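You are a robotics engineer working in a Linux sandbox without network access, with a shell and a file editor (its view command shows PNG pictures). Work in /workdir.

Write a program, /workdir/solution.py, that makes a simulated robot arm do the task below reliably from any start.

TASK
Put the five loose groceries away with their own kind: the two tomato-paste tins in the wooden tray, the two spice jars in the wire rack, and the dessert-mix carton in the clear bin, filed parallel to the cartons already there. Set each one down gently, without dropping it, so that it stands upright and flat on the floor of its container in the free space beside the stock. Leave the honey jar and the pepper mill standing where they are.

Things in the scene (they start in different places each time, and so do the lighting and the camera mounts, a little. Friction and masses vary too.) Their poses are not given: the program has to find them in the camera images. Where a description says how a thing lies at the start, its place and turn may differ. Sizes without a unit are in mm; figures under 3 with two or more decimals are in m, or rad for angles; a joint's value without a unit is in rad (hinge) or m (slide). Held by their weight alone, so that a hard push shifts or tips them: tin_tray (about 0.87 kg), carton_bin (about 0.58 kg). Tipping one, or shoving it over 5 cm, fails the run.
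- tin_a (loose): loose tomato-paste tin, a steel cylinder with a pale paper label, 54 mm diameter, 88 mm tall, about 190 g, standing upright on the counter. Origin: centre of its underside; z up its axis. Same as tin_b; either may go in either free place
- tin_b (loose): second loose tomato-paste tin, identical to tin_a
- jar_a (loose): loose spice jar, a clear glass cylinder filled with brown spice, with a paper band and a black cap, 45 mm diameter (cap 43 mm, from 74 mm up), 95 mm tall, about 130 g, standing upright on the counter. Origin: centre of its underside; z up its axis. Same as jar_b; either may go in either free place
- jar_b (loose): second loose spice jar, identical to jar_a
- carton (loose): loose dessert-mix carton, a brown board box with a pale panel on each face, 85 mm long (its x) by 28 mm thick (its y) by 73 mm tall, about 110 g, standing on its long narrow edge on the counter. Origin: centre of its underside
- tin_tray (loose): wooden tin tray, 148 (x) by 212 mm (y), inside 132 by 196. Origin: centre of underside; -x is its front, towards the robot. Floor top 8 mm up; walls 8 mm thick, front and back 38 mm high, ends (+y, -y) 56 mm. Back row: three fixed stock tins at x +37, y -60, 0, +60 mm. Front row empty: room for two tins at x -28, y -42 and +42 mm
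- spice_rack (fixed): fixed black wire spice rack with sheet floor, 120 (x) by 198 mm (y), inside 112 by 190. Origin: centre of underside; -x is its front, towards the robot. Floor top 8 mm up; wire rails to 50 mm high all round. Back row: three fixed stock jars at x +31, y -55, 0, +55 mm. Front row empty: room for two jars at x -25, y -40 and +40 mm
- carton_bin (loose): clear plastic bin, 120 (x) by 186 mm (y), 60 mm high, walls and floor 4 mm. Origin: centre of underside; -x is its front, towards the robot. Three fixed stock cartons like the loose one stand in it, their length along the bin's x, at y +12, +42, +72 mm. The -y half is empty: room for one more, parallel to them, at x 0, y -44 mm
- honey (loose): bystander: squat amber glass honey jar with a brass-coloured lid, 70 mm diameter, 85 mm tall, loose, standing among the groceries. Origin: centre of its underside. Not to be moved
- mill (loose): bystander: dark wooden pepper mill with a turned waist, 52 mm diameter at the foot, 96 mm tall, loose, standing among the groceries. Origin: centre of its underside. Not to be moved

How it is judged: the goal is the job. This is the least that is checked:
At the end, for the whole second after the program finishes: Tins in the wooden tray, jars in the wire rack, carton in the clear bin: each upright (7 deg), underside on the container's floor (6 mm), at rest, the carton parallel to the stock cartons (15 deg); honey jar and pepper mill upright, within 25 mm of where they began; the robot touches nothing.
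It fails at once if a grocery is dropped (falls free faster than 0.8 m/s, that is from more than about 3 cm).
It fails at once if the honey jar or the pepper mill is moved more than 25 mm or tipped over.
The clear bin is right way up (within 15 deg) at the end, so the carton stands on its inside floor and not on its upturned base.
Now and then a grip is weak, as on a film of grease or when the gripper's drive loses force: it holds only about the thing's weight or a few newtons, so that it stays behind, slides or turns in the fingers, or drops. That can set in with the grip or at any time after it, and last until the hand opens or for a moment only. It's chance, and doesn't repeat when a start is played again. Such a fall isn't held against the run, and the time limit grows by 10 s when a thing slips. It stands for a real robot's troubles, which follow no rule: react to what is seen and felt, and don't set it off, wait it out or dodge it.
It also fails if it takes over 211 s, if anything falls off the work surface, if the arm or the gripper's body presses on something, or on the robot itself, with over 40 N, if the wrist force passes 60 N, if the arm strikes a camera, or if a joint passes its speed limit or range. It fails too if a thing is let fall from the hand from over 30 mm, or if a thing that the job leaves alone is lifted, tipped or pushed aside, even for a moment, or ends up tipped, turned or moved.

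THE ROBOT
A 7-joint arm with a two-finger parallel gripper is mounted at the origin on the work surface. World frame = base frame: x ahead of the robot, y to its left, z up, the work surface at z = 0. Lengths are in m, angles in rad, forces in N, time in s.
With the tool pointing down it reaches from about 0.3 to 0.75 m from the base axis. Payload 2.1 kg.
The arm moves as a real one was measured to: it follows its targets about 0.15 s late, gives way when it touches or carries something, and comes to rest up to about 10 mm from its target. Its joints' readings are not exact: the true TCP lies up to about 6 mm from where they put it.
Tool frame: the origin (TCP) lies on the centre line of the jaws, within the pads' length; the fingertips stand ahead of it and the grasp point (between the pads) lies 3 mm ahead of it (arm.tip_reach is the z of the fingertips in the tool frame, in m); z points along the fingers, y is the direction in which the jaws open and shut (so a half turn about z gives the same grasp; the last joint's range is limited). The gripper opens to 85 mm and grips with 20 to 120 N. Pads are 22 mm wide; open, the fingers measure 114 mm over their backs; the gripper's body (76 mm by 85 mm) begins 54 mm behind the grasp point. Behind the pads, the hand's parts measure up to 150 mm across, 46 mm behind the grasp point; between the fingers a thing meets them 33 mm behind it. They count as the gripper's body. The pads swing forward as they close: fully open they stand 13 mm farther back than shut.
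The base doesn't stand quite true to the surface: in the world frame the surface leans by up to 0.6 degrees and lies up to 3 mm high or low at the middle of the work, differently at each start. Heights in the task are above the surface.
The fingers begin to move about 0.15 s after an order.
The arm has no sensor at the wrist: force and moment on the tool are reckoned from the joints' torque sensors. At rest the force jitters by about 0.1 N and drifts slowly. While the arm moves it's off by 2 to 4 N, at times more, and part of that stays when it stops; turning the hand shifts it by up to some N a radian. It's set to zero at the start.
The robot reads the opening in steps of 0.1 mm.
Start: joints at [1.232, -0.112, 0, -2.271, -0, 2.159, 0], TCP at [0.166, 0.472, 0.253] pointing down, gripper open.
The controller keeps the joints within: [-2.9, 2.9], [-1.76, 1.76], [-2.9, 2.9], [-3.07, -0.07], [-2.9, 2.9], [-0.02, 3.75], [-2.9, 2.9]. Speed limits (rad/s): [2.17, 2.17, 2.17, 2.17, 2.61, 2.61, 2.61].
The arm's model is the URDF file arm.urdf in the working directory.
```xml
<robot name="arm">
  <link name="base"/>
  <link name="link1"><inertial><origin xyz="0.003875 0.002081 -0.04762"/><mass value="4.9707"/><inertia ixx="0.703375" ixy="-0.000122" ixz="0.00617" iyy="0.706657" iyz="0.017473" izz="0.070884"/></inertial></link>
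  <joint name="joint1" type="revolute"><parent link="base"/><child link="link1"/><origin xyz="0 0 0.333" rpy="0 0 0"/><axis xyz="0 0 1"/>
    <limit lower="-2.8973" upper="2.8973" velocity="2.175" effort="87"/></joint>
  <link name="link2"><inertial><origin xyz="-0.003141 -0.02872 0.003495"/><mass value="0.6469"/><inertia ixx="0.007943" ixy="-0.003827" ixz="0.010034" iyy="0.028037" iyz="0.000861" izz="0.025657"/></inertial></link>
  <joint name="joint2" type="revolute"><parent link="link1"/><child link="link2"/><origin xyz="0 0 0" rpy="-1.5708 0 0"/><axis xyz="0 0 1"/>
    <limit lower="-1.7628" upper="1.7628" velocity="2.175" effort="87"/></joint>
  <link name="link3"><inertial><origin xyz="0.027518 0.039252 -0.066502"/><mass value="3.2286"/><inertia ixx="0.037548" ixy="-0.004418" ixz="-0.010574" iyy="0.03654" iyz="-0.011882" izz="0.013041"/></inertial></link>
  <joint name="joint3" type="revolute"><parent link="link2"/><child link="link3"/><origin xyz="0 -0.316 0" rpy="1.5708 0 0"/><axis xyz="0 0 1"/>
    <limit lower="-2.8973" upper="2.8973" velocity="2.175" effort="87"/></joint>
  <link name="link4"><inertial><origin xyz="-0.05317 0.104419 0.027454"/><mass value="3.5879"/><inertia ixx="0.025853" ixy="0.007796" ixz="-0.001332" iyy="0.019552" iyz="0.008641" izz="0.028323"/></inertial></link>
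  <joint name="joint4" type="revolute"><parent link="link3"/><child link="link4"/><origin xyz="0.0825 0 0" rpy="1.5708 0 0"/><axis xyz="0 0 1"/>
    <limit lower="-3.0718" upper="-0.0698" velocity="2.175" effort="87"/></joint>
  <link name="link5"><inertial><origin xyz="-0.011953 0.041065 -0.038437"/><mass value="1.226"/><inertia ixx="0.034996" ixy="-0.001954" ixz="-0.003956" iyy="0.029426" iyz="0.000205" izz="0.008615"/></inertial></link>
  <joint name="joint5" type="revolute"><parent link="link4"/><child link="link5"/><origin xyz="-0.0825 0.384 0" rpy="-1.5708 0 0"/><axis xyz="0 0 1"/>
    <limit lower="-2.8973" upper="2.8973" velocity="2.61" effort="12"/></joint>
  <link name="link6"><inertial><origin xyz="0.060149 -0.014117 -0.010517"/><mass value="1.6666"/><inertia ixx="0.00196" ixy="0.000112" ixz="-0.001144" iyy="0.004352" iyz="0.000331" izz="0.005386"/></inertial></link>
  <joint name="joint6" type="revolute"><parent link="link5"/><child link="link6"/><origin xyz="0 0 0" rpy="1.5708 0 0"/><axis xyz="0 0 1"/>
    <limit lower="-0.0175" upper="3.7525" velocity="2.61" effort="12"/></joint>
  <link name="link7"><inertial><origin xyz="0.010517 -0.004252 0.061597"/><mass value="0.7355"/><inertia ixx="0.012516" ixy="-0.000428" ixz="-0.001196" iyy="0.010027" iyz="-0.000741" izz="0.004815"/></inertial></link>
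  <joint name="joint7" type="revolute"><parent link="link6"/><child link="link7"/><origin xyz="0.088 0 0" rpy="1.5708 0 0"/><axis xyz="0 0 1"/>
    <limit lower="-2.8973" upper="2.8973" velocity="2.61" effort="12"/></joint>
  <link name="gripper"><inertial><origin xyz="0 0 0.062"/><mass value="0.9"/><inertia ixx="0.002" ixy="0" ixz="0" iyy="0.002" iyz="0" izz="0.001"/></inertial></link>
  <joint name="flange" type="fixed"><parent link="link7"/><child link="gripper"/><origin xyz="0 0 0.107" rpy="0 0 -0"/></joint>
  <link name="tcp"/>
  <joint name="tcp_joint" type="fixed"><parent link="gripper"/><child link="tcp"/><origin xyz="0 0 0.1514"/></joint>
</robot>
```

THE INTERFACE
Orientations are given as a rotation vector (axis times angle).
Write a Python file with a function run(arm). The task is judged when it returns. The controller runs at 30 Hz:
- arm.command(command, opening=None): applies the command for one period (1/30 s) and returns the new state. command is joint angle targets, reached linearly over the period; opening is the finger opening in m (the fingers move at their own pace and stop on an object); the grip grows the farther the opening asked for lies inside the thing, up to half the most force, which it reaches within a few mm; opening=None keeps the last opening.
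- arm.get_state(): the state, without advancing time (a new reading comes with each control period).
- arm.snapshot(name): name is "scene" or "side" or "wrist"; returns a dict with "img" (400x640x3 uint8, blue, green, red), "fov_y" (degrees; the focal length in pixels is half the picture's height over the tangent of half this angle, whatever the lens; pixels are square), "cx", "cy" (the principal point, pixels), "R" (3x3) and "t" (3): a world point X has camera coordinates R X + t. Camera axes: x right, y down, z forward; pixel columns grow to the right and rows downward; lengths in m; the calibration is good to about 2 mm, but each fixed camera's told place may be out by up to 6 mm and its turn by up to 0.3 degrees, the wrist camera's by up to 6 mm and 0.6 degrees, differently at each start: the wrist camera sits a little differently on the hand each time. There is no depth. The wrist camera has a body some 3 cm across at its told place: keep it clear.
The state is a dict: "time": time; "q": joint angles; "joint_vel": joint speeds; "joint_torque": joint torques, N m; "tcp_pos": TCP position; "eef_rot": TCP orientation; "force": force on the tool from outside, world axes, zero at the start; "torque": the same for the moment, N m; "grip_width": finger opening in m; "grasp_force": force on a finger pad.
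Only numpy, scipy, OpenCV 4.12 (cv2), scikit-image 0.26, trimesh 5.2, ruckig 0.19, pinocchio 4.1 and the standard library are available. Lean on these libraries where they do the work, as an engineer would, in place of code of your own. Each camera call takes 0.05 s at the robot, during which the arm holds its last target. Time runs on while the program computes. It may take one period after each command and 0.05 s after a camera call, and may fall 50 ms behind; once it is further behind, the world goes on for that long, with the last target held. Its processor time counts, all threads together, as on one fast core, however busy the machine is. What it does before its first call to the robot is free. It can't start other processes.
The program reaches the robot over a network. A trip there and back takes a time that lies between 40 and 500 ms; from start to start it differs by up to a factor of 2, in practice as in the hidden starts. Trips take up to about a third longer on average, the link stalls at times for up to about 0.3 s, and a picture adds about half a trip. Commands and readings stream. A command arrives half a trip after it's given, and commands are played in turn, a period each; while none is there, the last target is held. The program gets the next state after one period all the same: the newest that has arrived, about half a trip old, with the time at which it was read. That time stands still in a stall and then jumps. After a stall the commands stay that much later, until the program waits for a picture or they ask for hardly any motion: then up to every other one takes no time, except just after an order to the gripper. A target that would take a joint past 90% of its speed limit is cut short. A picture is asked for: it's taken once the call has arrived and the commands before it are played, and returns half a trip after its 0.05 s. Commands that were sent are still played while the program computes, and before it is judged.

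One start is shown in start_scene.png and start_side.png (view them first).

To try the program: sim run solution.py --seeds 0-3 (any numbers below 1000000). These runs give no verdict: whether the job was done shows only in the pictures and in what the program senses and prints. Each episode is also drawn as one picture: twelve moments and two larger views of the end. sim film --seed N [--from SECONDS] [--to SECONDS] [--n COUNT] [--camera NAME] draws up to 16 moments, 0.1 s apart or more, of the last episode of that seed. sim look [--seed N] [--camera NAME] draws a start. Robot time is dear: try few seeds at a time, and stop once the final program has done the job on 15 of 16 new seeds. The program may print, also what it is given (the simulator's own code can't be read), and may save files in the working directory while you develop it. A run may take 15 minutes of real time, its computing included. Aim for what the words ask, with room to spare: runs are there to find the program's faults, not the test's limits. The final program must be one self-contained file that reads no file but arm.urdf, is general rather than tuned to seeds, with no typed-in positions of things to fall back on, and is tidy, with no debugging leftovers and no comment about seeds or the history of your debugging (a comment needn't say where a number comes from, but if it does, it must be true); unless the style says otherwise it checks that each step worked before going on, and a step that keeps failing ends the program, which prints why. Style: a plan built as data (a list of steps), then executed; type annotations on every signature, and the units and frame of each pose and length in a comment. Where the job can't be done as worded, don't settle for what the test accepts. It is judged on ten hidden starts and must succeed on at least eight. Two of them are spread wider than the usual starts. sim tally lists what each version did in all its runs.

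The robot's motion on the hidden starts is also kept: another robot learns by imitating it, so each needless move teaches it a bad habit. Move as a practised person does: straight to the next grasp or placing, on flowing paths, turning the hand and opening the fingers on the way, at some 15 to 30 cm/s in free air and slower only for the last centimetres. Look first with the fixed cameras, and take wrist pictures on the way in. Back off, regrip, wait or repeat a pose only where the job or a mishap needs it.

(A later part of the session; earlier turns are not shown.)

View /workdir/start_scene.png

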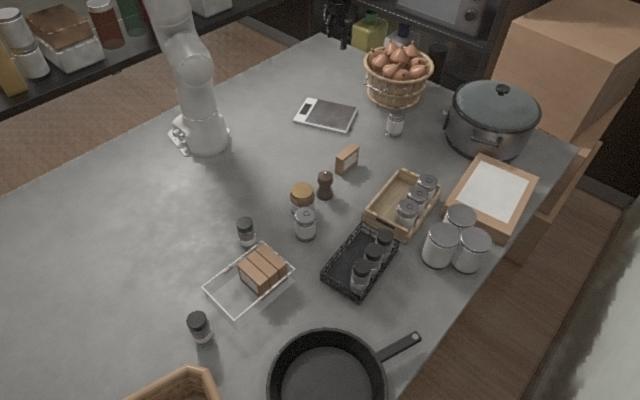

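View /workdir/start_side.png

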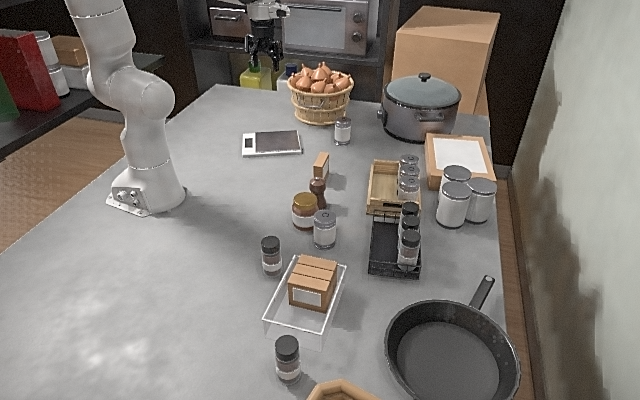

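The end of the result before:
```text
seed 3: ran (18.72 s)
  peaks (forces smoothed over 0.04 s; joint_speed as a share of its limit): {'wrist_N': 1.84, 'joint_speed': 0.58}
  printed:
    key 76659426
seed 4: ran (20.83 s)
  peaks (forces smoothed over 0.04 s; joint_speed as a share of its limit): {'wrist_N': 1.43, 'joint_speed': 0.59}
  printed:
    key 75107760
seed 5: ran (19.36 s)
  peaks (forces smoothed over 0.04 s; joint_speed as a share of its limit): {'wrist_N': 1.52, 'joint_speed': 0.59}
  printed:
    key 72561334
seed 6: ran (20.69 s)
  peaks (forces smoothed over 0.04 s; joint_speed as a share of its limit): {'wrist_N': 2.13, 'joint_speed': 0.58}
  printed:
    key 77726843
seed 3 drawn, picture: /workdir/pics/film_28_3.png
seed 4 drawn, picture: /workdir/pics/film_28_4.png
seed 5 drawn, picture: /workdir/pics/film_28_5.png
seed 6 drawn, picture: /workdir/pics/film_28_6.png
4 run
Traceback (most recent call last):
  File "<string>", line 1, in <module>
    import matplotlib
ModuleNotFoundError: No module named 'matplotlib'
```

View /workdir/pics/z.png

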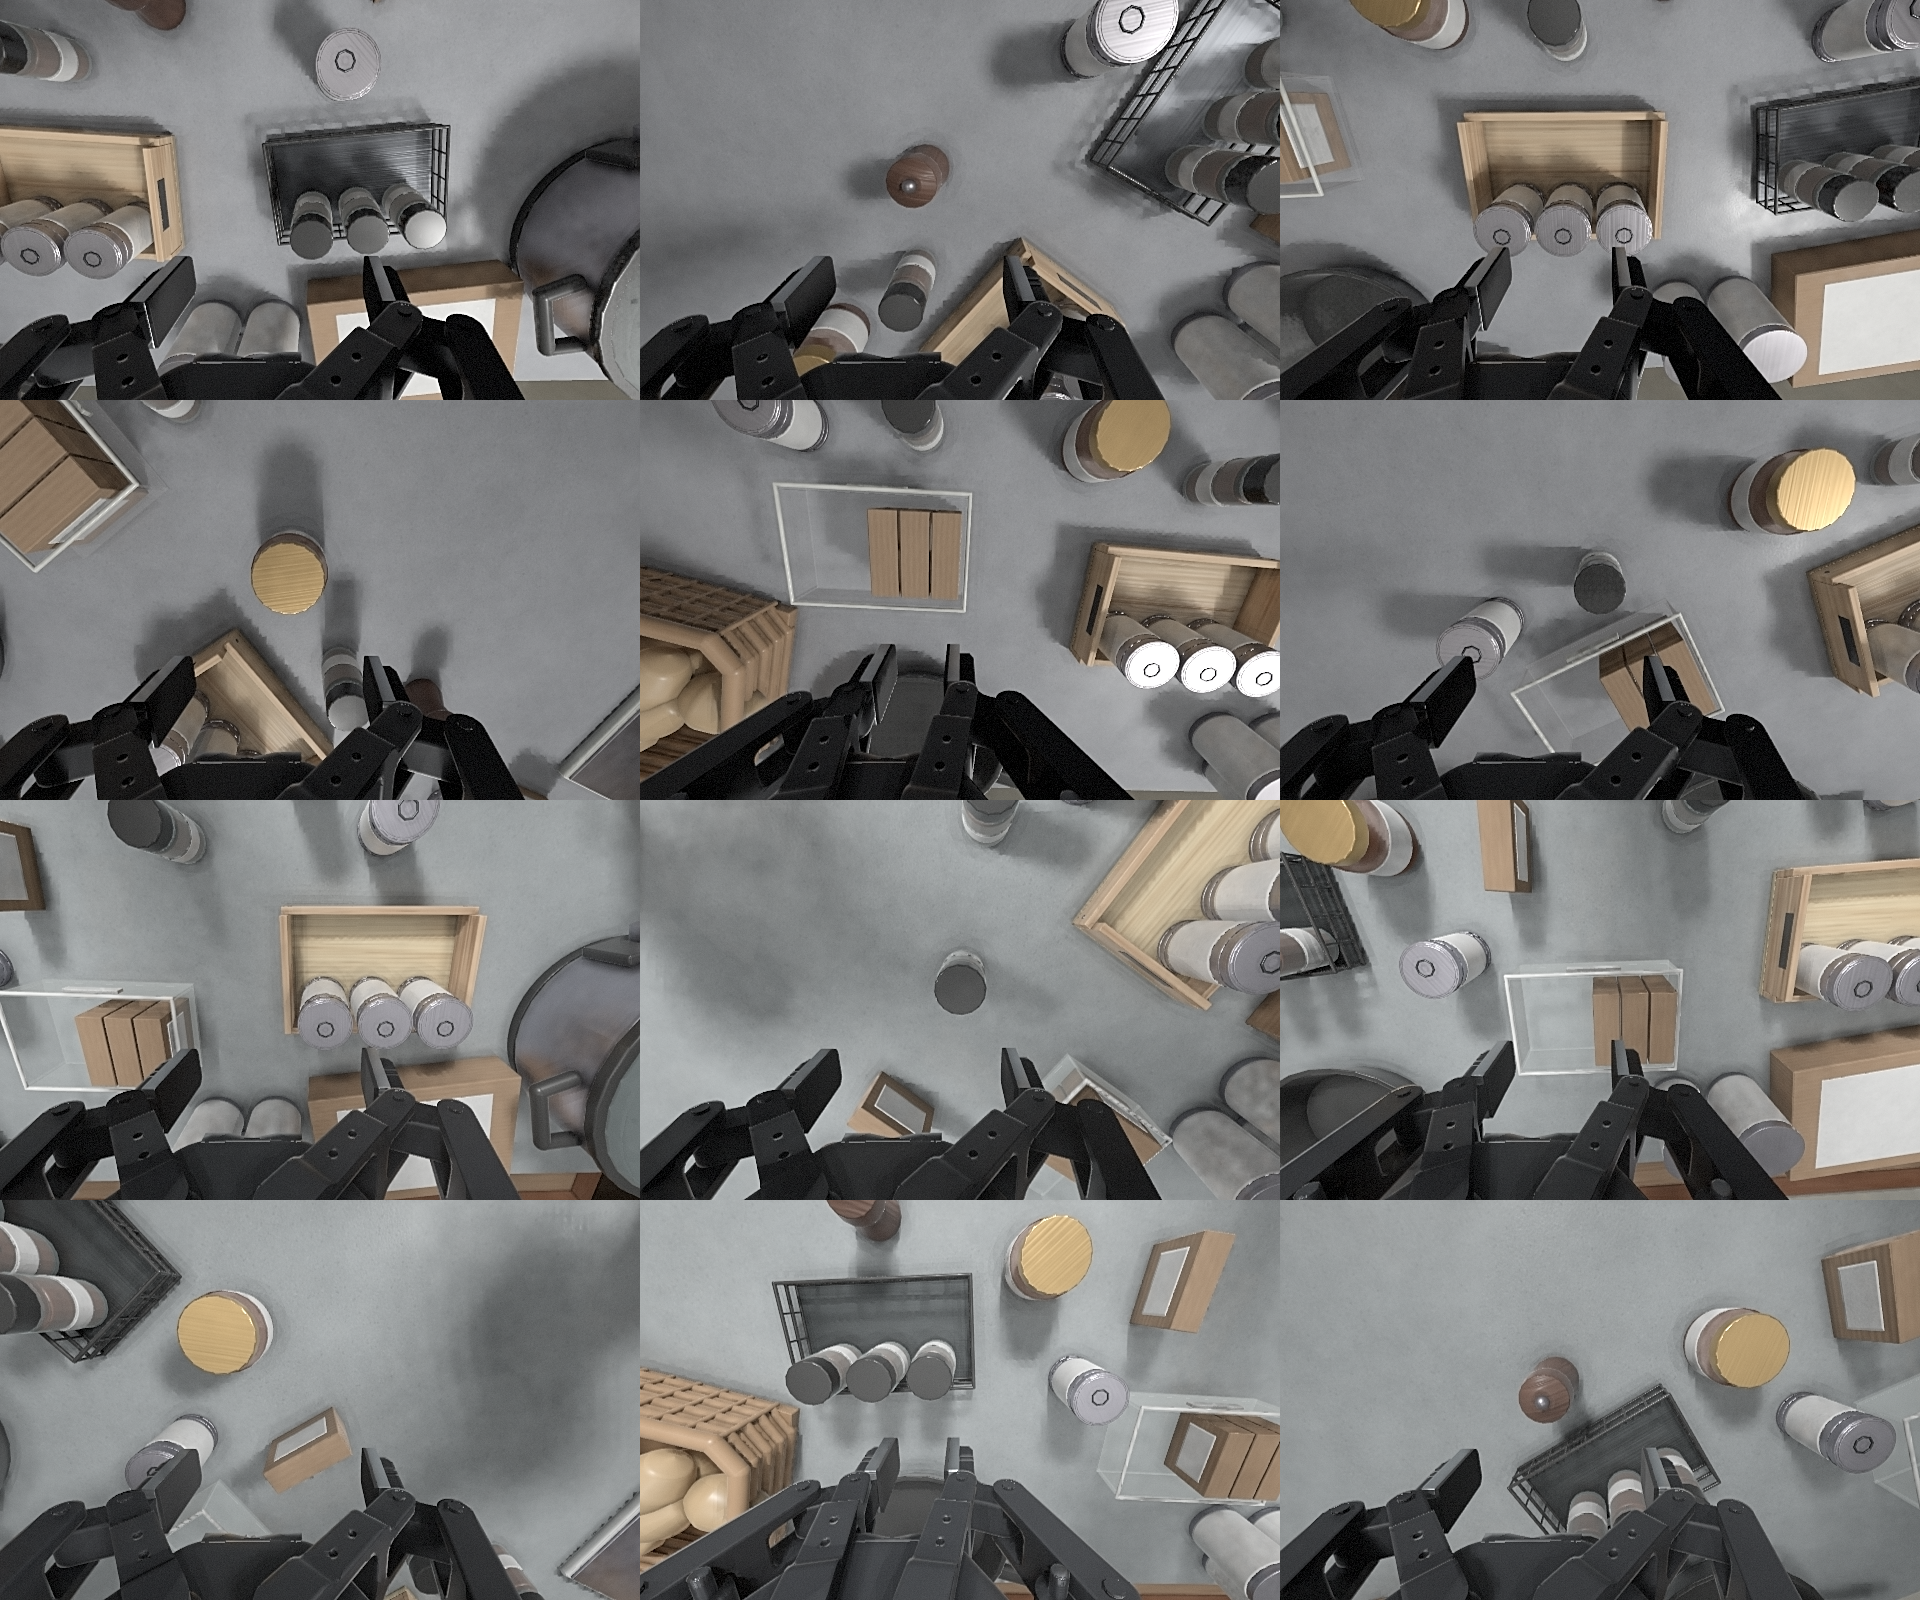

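```bash
cd /workdir; cat > dev/t.py <<'E'
import pickle,numpy as np,sys,cv2
sys.path.insert(0,'dev');from survey import *
np.set_printoptions(precision=1,suppress=True,linewidth=170)
def fk(q): pin.framesForwardKinematics(M,Dt,q);return Dt.oMf[F].translation.copy()
for s in (3,4):
  d=pickle.load(open(f'data/v{s}.pkl','rb'))
  for i,(q,st) in enumerate(d['log'][:290 if s==3 else 70]):
    if i%5==4: print(i,'%.2f'%st['time'],(st['tcp_pos']-fk(q))*1e3,(st['q']-q)*1e3,st['force'],'%.4f'%st['grip_width'],'%.1f'%(1e3*np.linalg.norm(fk(st['q'])-st['tcp_pos'])))
  for p,st in zip(d['pics'][3:],d['sts'][3:]):
    Rt=pin.exp3(st['eef_rot']);R=np.array(p['R']);print(1e3*Rt.T@(-R.T@p['t']-st['tcp_pos']),st['joint_vel']*1e3)
P=lambda s,i:pickle.load(open(f'data/v{s}.pkl','rb'))['pics'][i]['img']
Z=lambda im,x,y:cv2.resize(im[y:y+160,x:x+320],None,fx=3,fy=3,interpolation=cv2.INTER_CUBIC)
S=lambda s:pickle.load(open(f'data/s{s}.pkl','rb'))['wrist']['img']
cv2.imwrite('pics/z.png',np.vstack([np.hstack([Z(P(4,4),250,95),Z(P(4,8),110,55)]),np.hstack([Z(S(4),130,230),Z(S(2),130,230)]),np.hstack([Z(S(4),0,40)[:,:320],Z(S(2),0,100)[:,:400],Z(S(8),0,80)[:,:400],Z(S(5),20,120)[:,:400],Z(S(3),10,80)[:,:400]])]))
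E
python3 dev/t.py
```

View /workdir/pics/z.png

```text
4 1.13 [-3.3  1.6  0. ] [ 7.3  1.6 -0.   2.  -0.  -1.1 -3.4] [-0.  -0.1  0. ] 0.0854 0.0
9 1.29 [-21.7  10.8   0.3] [ 48.4   7.1  -0.    8.8  -0.   -2.3 -22.8] [-0.1 -0.1 -0. ] 0.0854 0.0
14 1.47 [-58.7  29.2   0.5] [132.7  10.5  -1.1  13.4   0.   -3.8 -61.9] [-1.1  0.1 -0.1] 0.0850 0.0
19 1.63 [-97.7  49.4   0.2] [ 226.7   -2.5   -7.1   -1.5   -0.    -3.8 -115.5] [-3.4  0.3 -1.7] 0.0850 0.0
24 1.79 [-122.1   62.7   -0.2] [ 287.4  -40.   -16.9  -45.1    0.    -0.1 -166. ] [-1.3 -1.  -1.8] 0.0850 0.0
29 1.94 [-129.4   64.     0.3] [ 298.9  -93.1  -25.4 -106.7    0.     8.1 -202.4] [-0.6 -0.8 -1.6] 0.0850 0.0
34 2.12 [-106.4   44.1    2.5] [ 231.8 -134.1  -30.4 -152.8    0.    18.  -198.7] [-1.  -2.2 -2.1] 0.0850 0.0
39 2.30 [-68.9  22.4   3.9] [ 144.5 -120.   -30.6 -137.4    0.    24.2 -158.2] [-0.8 -2.  -0.9] 0.0850 0.0
44 2.46 [-31.7   5.1   1.6] [  73.2  -71.5  -30.6  -87.     0.    25.5 -103.3] [ 1.1 -1.8 -2.8] 0.0850 0.0
49 2.99 [-0.4 -0.7 -1.3] [ 19.1 -10.5 -19.6 -20.7  -0.   25.4 -17.1] [-0.  -2.7 -1.8] 0.0850 0.0
54 3.17 [-0.2 -1.  -1.3] [ 18.5 -10.5 -19.6 -20.7   0.   25.4 -16.2] [ 0.1 -2.8 -1.9] 0.0850 0.0
59 3.34 [-0.2 -1.  -1.3] [ 18.4 -10.5 -19.6 -20.7   0.   25.5 -16.1] [ 0.  -3.1 -2. ] 0.0850 0.0
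64 3.51 [-0.2 -1.  -1.3] [ 18.4 -10.5 -19.6 -20.7   0.   25.5 -16. ] [ 0.1 -3.  -1.9] 0.0850 0.0
69 3.67 [-1.9 -0.1 -1.2] [ 21.6 -13.1 -19.6 -23.7   0.   25.8 -16.3] [-0.  -3.  -1.9] 0.0850 0.0
74 3.84 [-11.6   5.1  -0.6] [ 39.2 -27.8 -19.6 -40.9  -0.   28.3 -18.1] [-0.1 -3.  -1.9] 0.0850 0.0
79 4.01 [-31.1  15.3   0.9] [ 73.1 -59.8 -19.6 -78.6   0.   34.3 -22.5] [-0.  -2.2 -2.1] 0.0850 0.0
84 4.17 [-53.7  25.9   3.6] [ 108.4 -104.9  -19.6 -132.4    0.    45.3  -31.1] [-1.1 -1.1 -1.2] 0.0850 0.0
89 4.33 [-68.3  31.8   5.5] [ 125.5 -143.7  -19.6 -183.3    0.    61.5  -43.9] [-3.  -2.2 -1.7] 0.0850 0.0
94 4.50 [-69.9  31.4   5.5] [ 120.  -160.8  -19.6 -213.3    0.    79.   -56.4] [-1.9 -1.8 -0.3] 0.0850 0.0
99 4.67 [-57.6  23.9   4.3] [  94.6 -147.   -19.6 -203.6    0.    85.2  -59.8] [-1.6 -0.9 -2.1] 0.0850 0.0
104 4.84 [-38.   13.2   2.5] [  63.1 -110.3  -19.6 -159.6    0.    77.4  -52.9] [-0.5 -0.2 -0.2] 0.0850 0.0
109 5.01 [-17.1   2.7   0.4] [ 33.9 -63.1 -19.6 -97.6   0.   60.  -39.4] [-0.5 -2.1 -2.7] 0.0850 0.0
114 5.55 [ 0.9 -0.1 -0.1] [ 17.4  -8.9 -18.2 -17.6   0.   24.8 -26.6] [ 0.5 -1.4 -2.7] 0.0850 0.0
119 5.72 [10.6  9.6  2.4] [ 25.7  27.6 -18.2  43.    0.    0.4 -82.9] [ 0.7 -1.3 -2.6] 0.0850 0.0
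124 5.88 [30.4 29.3  7.7] [  43.5   99.3  -18.2  160.1   -0.   -46.3 -192.6] [ 0.7 -1.  -3.1] 0.0850 0.0
129 6.05 [56.3 52.3 11. ] [  65.6  192.8  -18.2  300.7    0.  -103.2 -315.3] [ 1.1  1.1 -0.9] 0.0850 0.0
134 6.22 [73.  65.6 10.2] [  83.7  262.5  -18.2  392.5    0.  -156.3 -401. ] [ 0.5 -1.  -1.6] 0.0850 0.0
139 6.38 [75.5 66.2 12.4] [  92.9  271.4  -18.2  398.9   -0.  -174.9 -417.5] [ 1.8 -0.5 -1.7] 0.0850 0.0
144 6.54 [65.  56.  11.2] [  89.5  235.9  -18.2  336.6    0.  -155.9 -369.5] [ 0.2 -1.4 -0.3] 0.0850 0.0
149 6.71 [42.2 35.5  5.6] [  67.8  166.   -18.2  225.9    0.  -116.6 -261.8] [-0.1 -1.8 -1.6] 0.0850 0.0
154 6.88 [17.1 13.5  0. ] [  37.6   87.3  -18.2  112.    -0.   -75.8 -138.4] [-0.8 -2.2 -2.1] 0.0850 0.0
159 7.40 [-1.6 -0.7 -2.4] [ 16.4  17.9 -18.1  20.7   0.  -33.7 -17.9] [-0.2 -3.3 -1.8] 0.0850 0.0
164 7.58 [-1.5 -0.7 -2.3] [ 16.4  17.9 -18.1  20.7   0.  -33.3 -16.2] [-0.3 -3.4 -1.9] 0.0850 0.0
169 7.74 [-1.5 -0.7 -2.3] [ 16.4  17.9 -18.1  20.7   0.  -33.3 -15.9] [-0.2 -3.4 -1.9] 0.0850 0.0
174 7.92 [-1.5 -0.7 -2.3] [ 16.4  17.9 -18.1  20.7   0.  -33.3 -15.8] [-0.3 -3.4 -1.8] 0.0850 0.0
179 8.47 [-3.4  0.5 -2.8] [ 19.8  13.9 -18.1  14.8   0.  -31.5  -0.9] [-0.3 -3.4 -1.8] 0.0850 0.0
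184 8.63 [-14.4   7.   -5.4] [ 38.2  -9.  -18.1 -18.4  -0.  -21.2  82.4] [-0.3 -3.3 -2. ] 0.0850 0.0
189 8.79 [-36.7  20.2 -10.6] [ 73.5 -57.4 -18.1 -89.5   0.    3.  251.5] [-0.6 -2.8 -1.9] 0.0682 0.0
194 8.96 [-64.1  34.9 -15.3] [ 108.2 -127.7  -18.1 -189.5    0.    41.6  448.8] [-1.6 -1.5 -2.9] 0.0540 0.0
199 9.12 [-81.2  42.9 -13.5] [ 119.2 -196.9  -18.1 -278.8   -0.    86.5  571.6] [-2.  -2.3 -0.9] 0.0540 0.0
204 9.30 [-79.7  42.1 -11.9] [ 106.3 -218.8  -18.1 -319.3    0.   131.8  579.4] [-2.2 -0.8 -1.3] 0.0540 0.0
209 9.47 [-66.3  34.3 -10.7] [  82.9 -196.1  -18.1 -299.7    0.   143.3  495.4] [-1.7 -2.3 -1.6] 0.0540 0.0
214 9.62 [-45.1  21.9  -7.1] [  56.6 -145.9  -18.1 -228.8    0.   122.   350.7] [-0.3 -2.2 -1.4] 0.0540 0.0
219 9.80 [-19.9   7.6  -2.9] [  31.   -77.2  -18.1 -124.3   -0.    81.1  172.6] [ 0.  -2.  -1.3] 0.0540 0.0
224 10.33 [ 1.1  1.3 -0.4] [ 19.5  -8.1 -17.3 -16.7   0.   26.   30.5] [-0.6 -1.9 -1.5] 0.0540 0.0
229 10.50 [12.   9.1  2.2] [ 32.4  21.5 -17.3  32.1   0.    6.4 106.7] [-1.  -1.8 -1.4] 0.0540 0.0
234 10.65 [34.4 24.9  7.5] [ 60.   80.  -17.3 127.2   0.  -31.4 261.2] [-0.7 -1.3 -2.1] 0.0716 0.0
239 10.83 [62.1 40.6 10.7] [ 92.  156.1 -17.3 240.1   0.  -78.8 432.5] [-0.  -0.4 -0.4] 0.0850 0.0
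244 11.00 [79.6 49.7 10.2] [ 118.5  212.3  -17.3  313.9    0.  -123.2  565.7] [ 1.9 -1.4 -1.8] 0.0850 0.0
249 11.08 [96.7 61.2 14.6] [ 152.7  251.4  -17.3  372.1    0.  -156.6  713.4] [ 2.2 -0.4 -2.3] 0.0850 0.0
254 11.33 [67.  39.7 10.7] [ 119.   178.9  -17.2  259.7    0.  -129.7  541.3] [-0.6 -2.  -3.3] 0.0850 0.0
259 11.50 [51.8 33.   8.5] [ 105.6  137.1  -17.3  197.     0.  -103.9  441.4] [ 0.2  0.1 -2.2] 0.0850 0.0
264 11.66 [27.3 16.7  1.6] [ 64.5  88.8 -17.3 118.2   0.  -74.1 260.1] [-0.1 -1.3 -2.1] 0.0850 0.0
269 12.27 [-0.5  1.  -2.2] [ 16.9  18.3 -15.7  20.9   0.  -30.4  17.1] [ 0.8 -0.6 -2.4] 0.0850 0.0
274 12.43 [-0.5  1.  -2.2] [ 16.9  18.3 -15.7  20.9   0.  -30.2  15.7] [ 0.8 -0.7 -2.5] 0.0850 0.0
279 12.60 [-0.5  1.  -2.2] [ 16.9  18.3 -15.7  20.9   0.  -30.2  15.4] [ 0.8 -0.6 -2.4] 0.0850 0.0
284 12.77 [-0.5  1.  -2.2] [ 16.9  18.3 -15.7  20.9   0.  -30.2  15.3] [ 0.8 -0.6 -2.4] 0.0850 0.0
289 12.93 [-2.   3.1 -2.7] [ 20.3  13.4 -15.7  14.1   0.  -28.3   7.2] [ 0.8 -0.6 -2.5] 0.0850 0.0
[ -83.4  -19.8 -120.9] [-0.7 -1.9 32.6  8.6  2.   1.4 81.9]
[ -82.6  -21.3 -120.4] [  0.3  10.1  10.9  26.3   0.6 -31.4  24.4]
[ -80.4  -23.6 -120.7] [ -2.1 -27.4   2.1 -32.3  -2.5  37.5  89.1]
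[ -83.   -24.5 -120.3] [  0.3  17.2   4.7  34.4   1.3 -39.3 -74.7]
[ -79.3  -22.3 -120.6] [  0.9  -8.1   9.3 -13.3  -0.5  23.9 -67.9]
[ -84.2  -22.7 -120.2] [ -0.5  27.3   0.4  53.4   0.2 -52.8  72.6]
[ -79.3  -21.7 -120.9] [  1.  -11.5   2.9 -15.9   1.1  18.   34.1]
4 1.62 [-3.3  1.6  0. ] [ 7.3  1.6  0.   2.1  0.  -1.1 -3.5] [ 0.1 -0.  -0. ] 0.0854 0.0
9 1.82 [-21.7  10.8   0.2] [ 48.4   7.1  -0.    8.7  -0.   -2.3 -22.8] [0.1 0.  0. ] 0.0854 0.0
14 1.98 [-59.6  29.6   0.7] [133.6  10.5   0.   13.7   0.   -3.8 -62. ] [ 0.2 -0.   0. ] 0.0854 0.0
19 2.15 [-110.2   54.9    1. ] [ 249.    -2.5   -2.1    0.2    0.    -3.8 -117.3] [-1.9  1.3  0.1] 0.0850 0.0
24 2.31 [-152.4   76.8    0.6] [ 346.4  -40.    -8.5  -43.2    0.    -0.1 -180.9] [-2.7  2.8  0.4] 0.0850 0.0
29 2.49 [-163.7   83.3    0.3] [ 371.8  -93.1  -18.9 -106.7    0.     8.1 -224.3] [-0.5  3.  -0.2] 0.0850 0.0
34 2.66 [-148.2   70.6    0.8] [ 328.  -141.1  -27.8 -164.2    0.    18.  -238.8] [-0.4  1.5  1.1] 0.0850 0.0
39 2.83 [-110.8   45.     3.3] [ 233.9 -153.9  -30.7 -176.7    0.    24.2 -210.6] [1.5 2.5 2. ] 0.0850 0.0
44 2.98 [-65.   20.4   3.7] [ 136.  -116.6  -30.7 -134.7    0.    25.5 -153.2] [1.  1.3 0.1] 0.0850 0.0
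49 3.74 [-0.3 -0.8 -1.4] [ 18.9 -10.4 -19.6 -20.7   0.   25.4 -16.3] [3.3 2.8 0.6] 0.0850 0.0
54 3.91 [-0.2 -1.  -1.4] [ 18.4 -10.4 -19.6 -20.7   0.   25.5 -16.2] [3.2 3.2 0.6] 0.0850 0.0
59 3.97 [-0.2 -1.  -1.3] [ 18.4 -10.4 -19.6 -20.7  -0.   25.5 -16.1] [3.1 3.2 0.7] 0.0850 0.0
64 4.24 [-0.1 -1.  -1.3] [ 18.4 -10.4 -19.6 -20.6  -0.   25.5 -16. ] [3.1 3.1 0.7] 0.0850 0.0
69 4.39 [-1.9 -0.1 -1.2] [ 21.6 -13.  -19.6 -23.6   0.   25.8 -16.3] [3.1 3.1 0.7] 0.0850 0.0
[ -83.3  -18.8 -120.7] [-1.   1.  25.   5.6  0.1 -1.2 54.6]
[ -82.7  -21.2 -120.3] [  0.6  -1.2   8.6  12.2  -0.8 -20.2  17.3]
[ -80.5  -23.2 -120.7] [ 0.2 -2.7 -0.3 -2.1  0.  16.  39.7]
[ -83.1  -24.5 -120.1] [  0.8  -0.3   4.3  13.6  -1.2 -26.7 -46.5]
[ -79.1  -23.  -120.9] [  0.3   1.    6.6  -3.1   0.   14.3 -44.5]
[ -83.4  -22.2 -119.6] [  0.1  -0.3   0.6  12.6  -0.2 -22.3  25.8]
[ -79.2  -21.7 -121. ] [ 0.5 -1.8  1.4 -3.5 -0.7  9.9 18.3]
```

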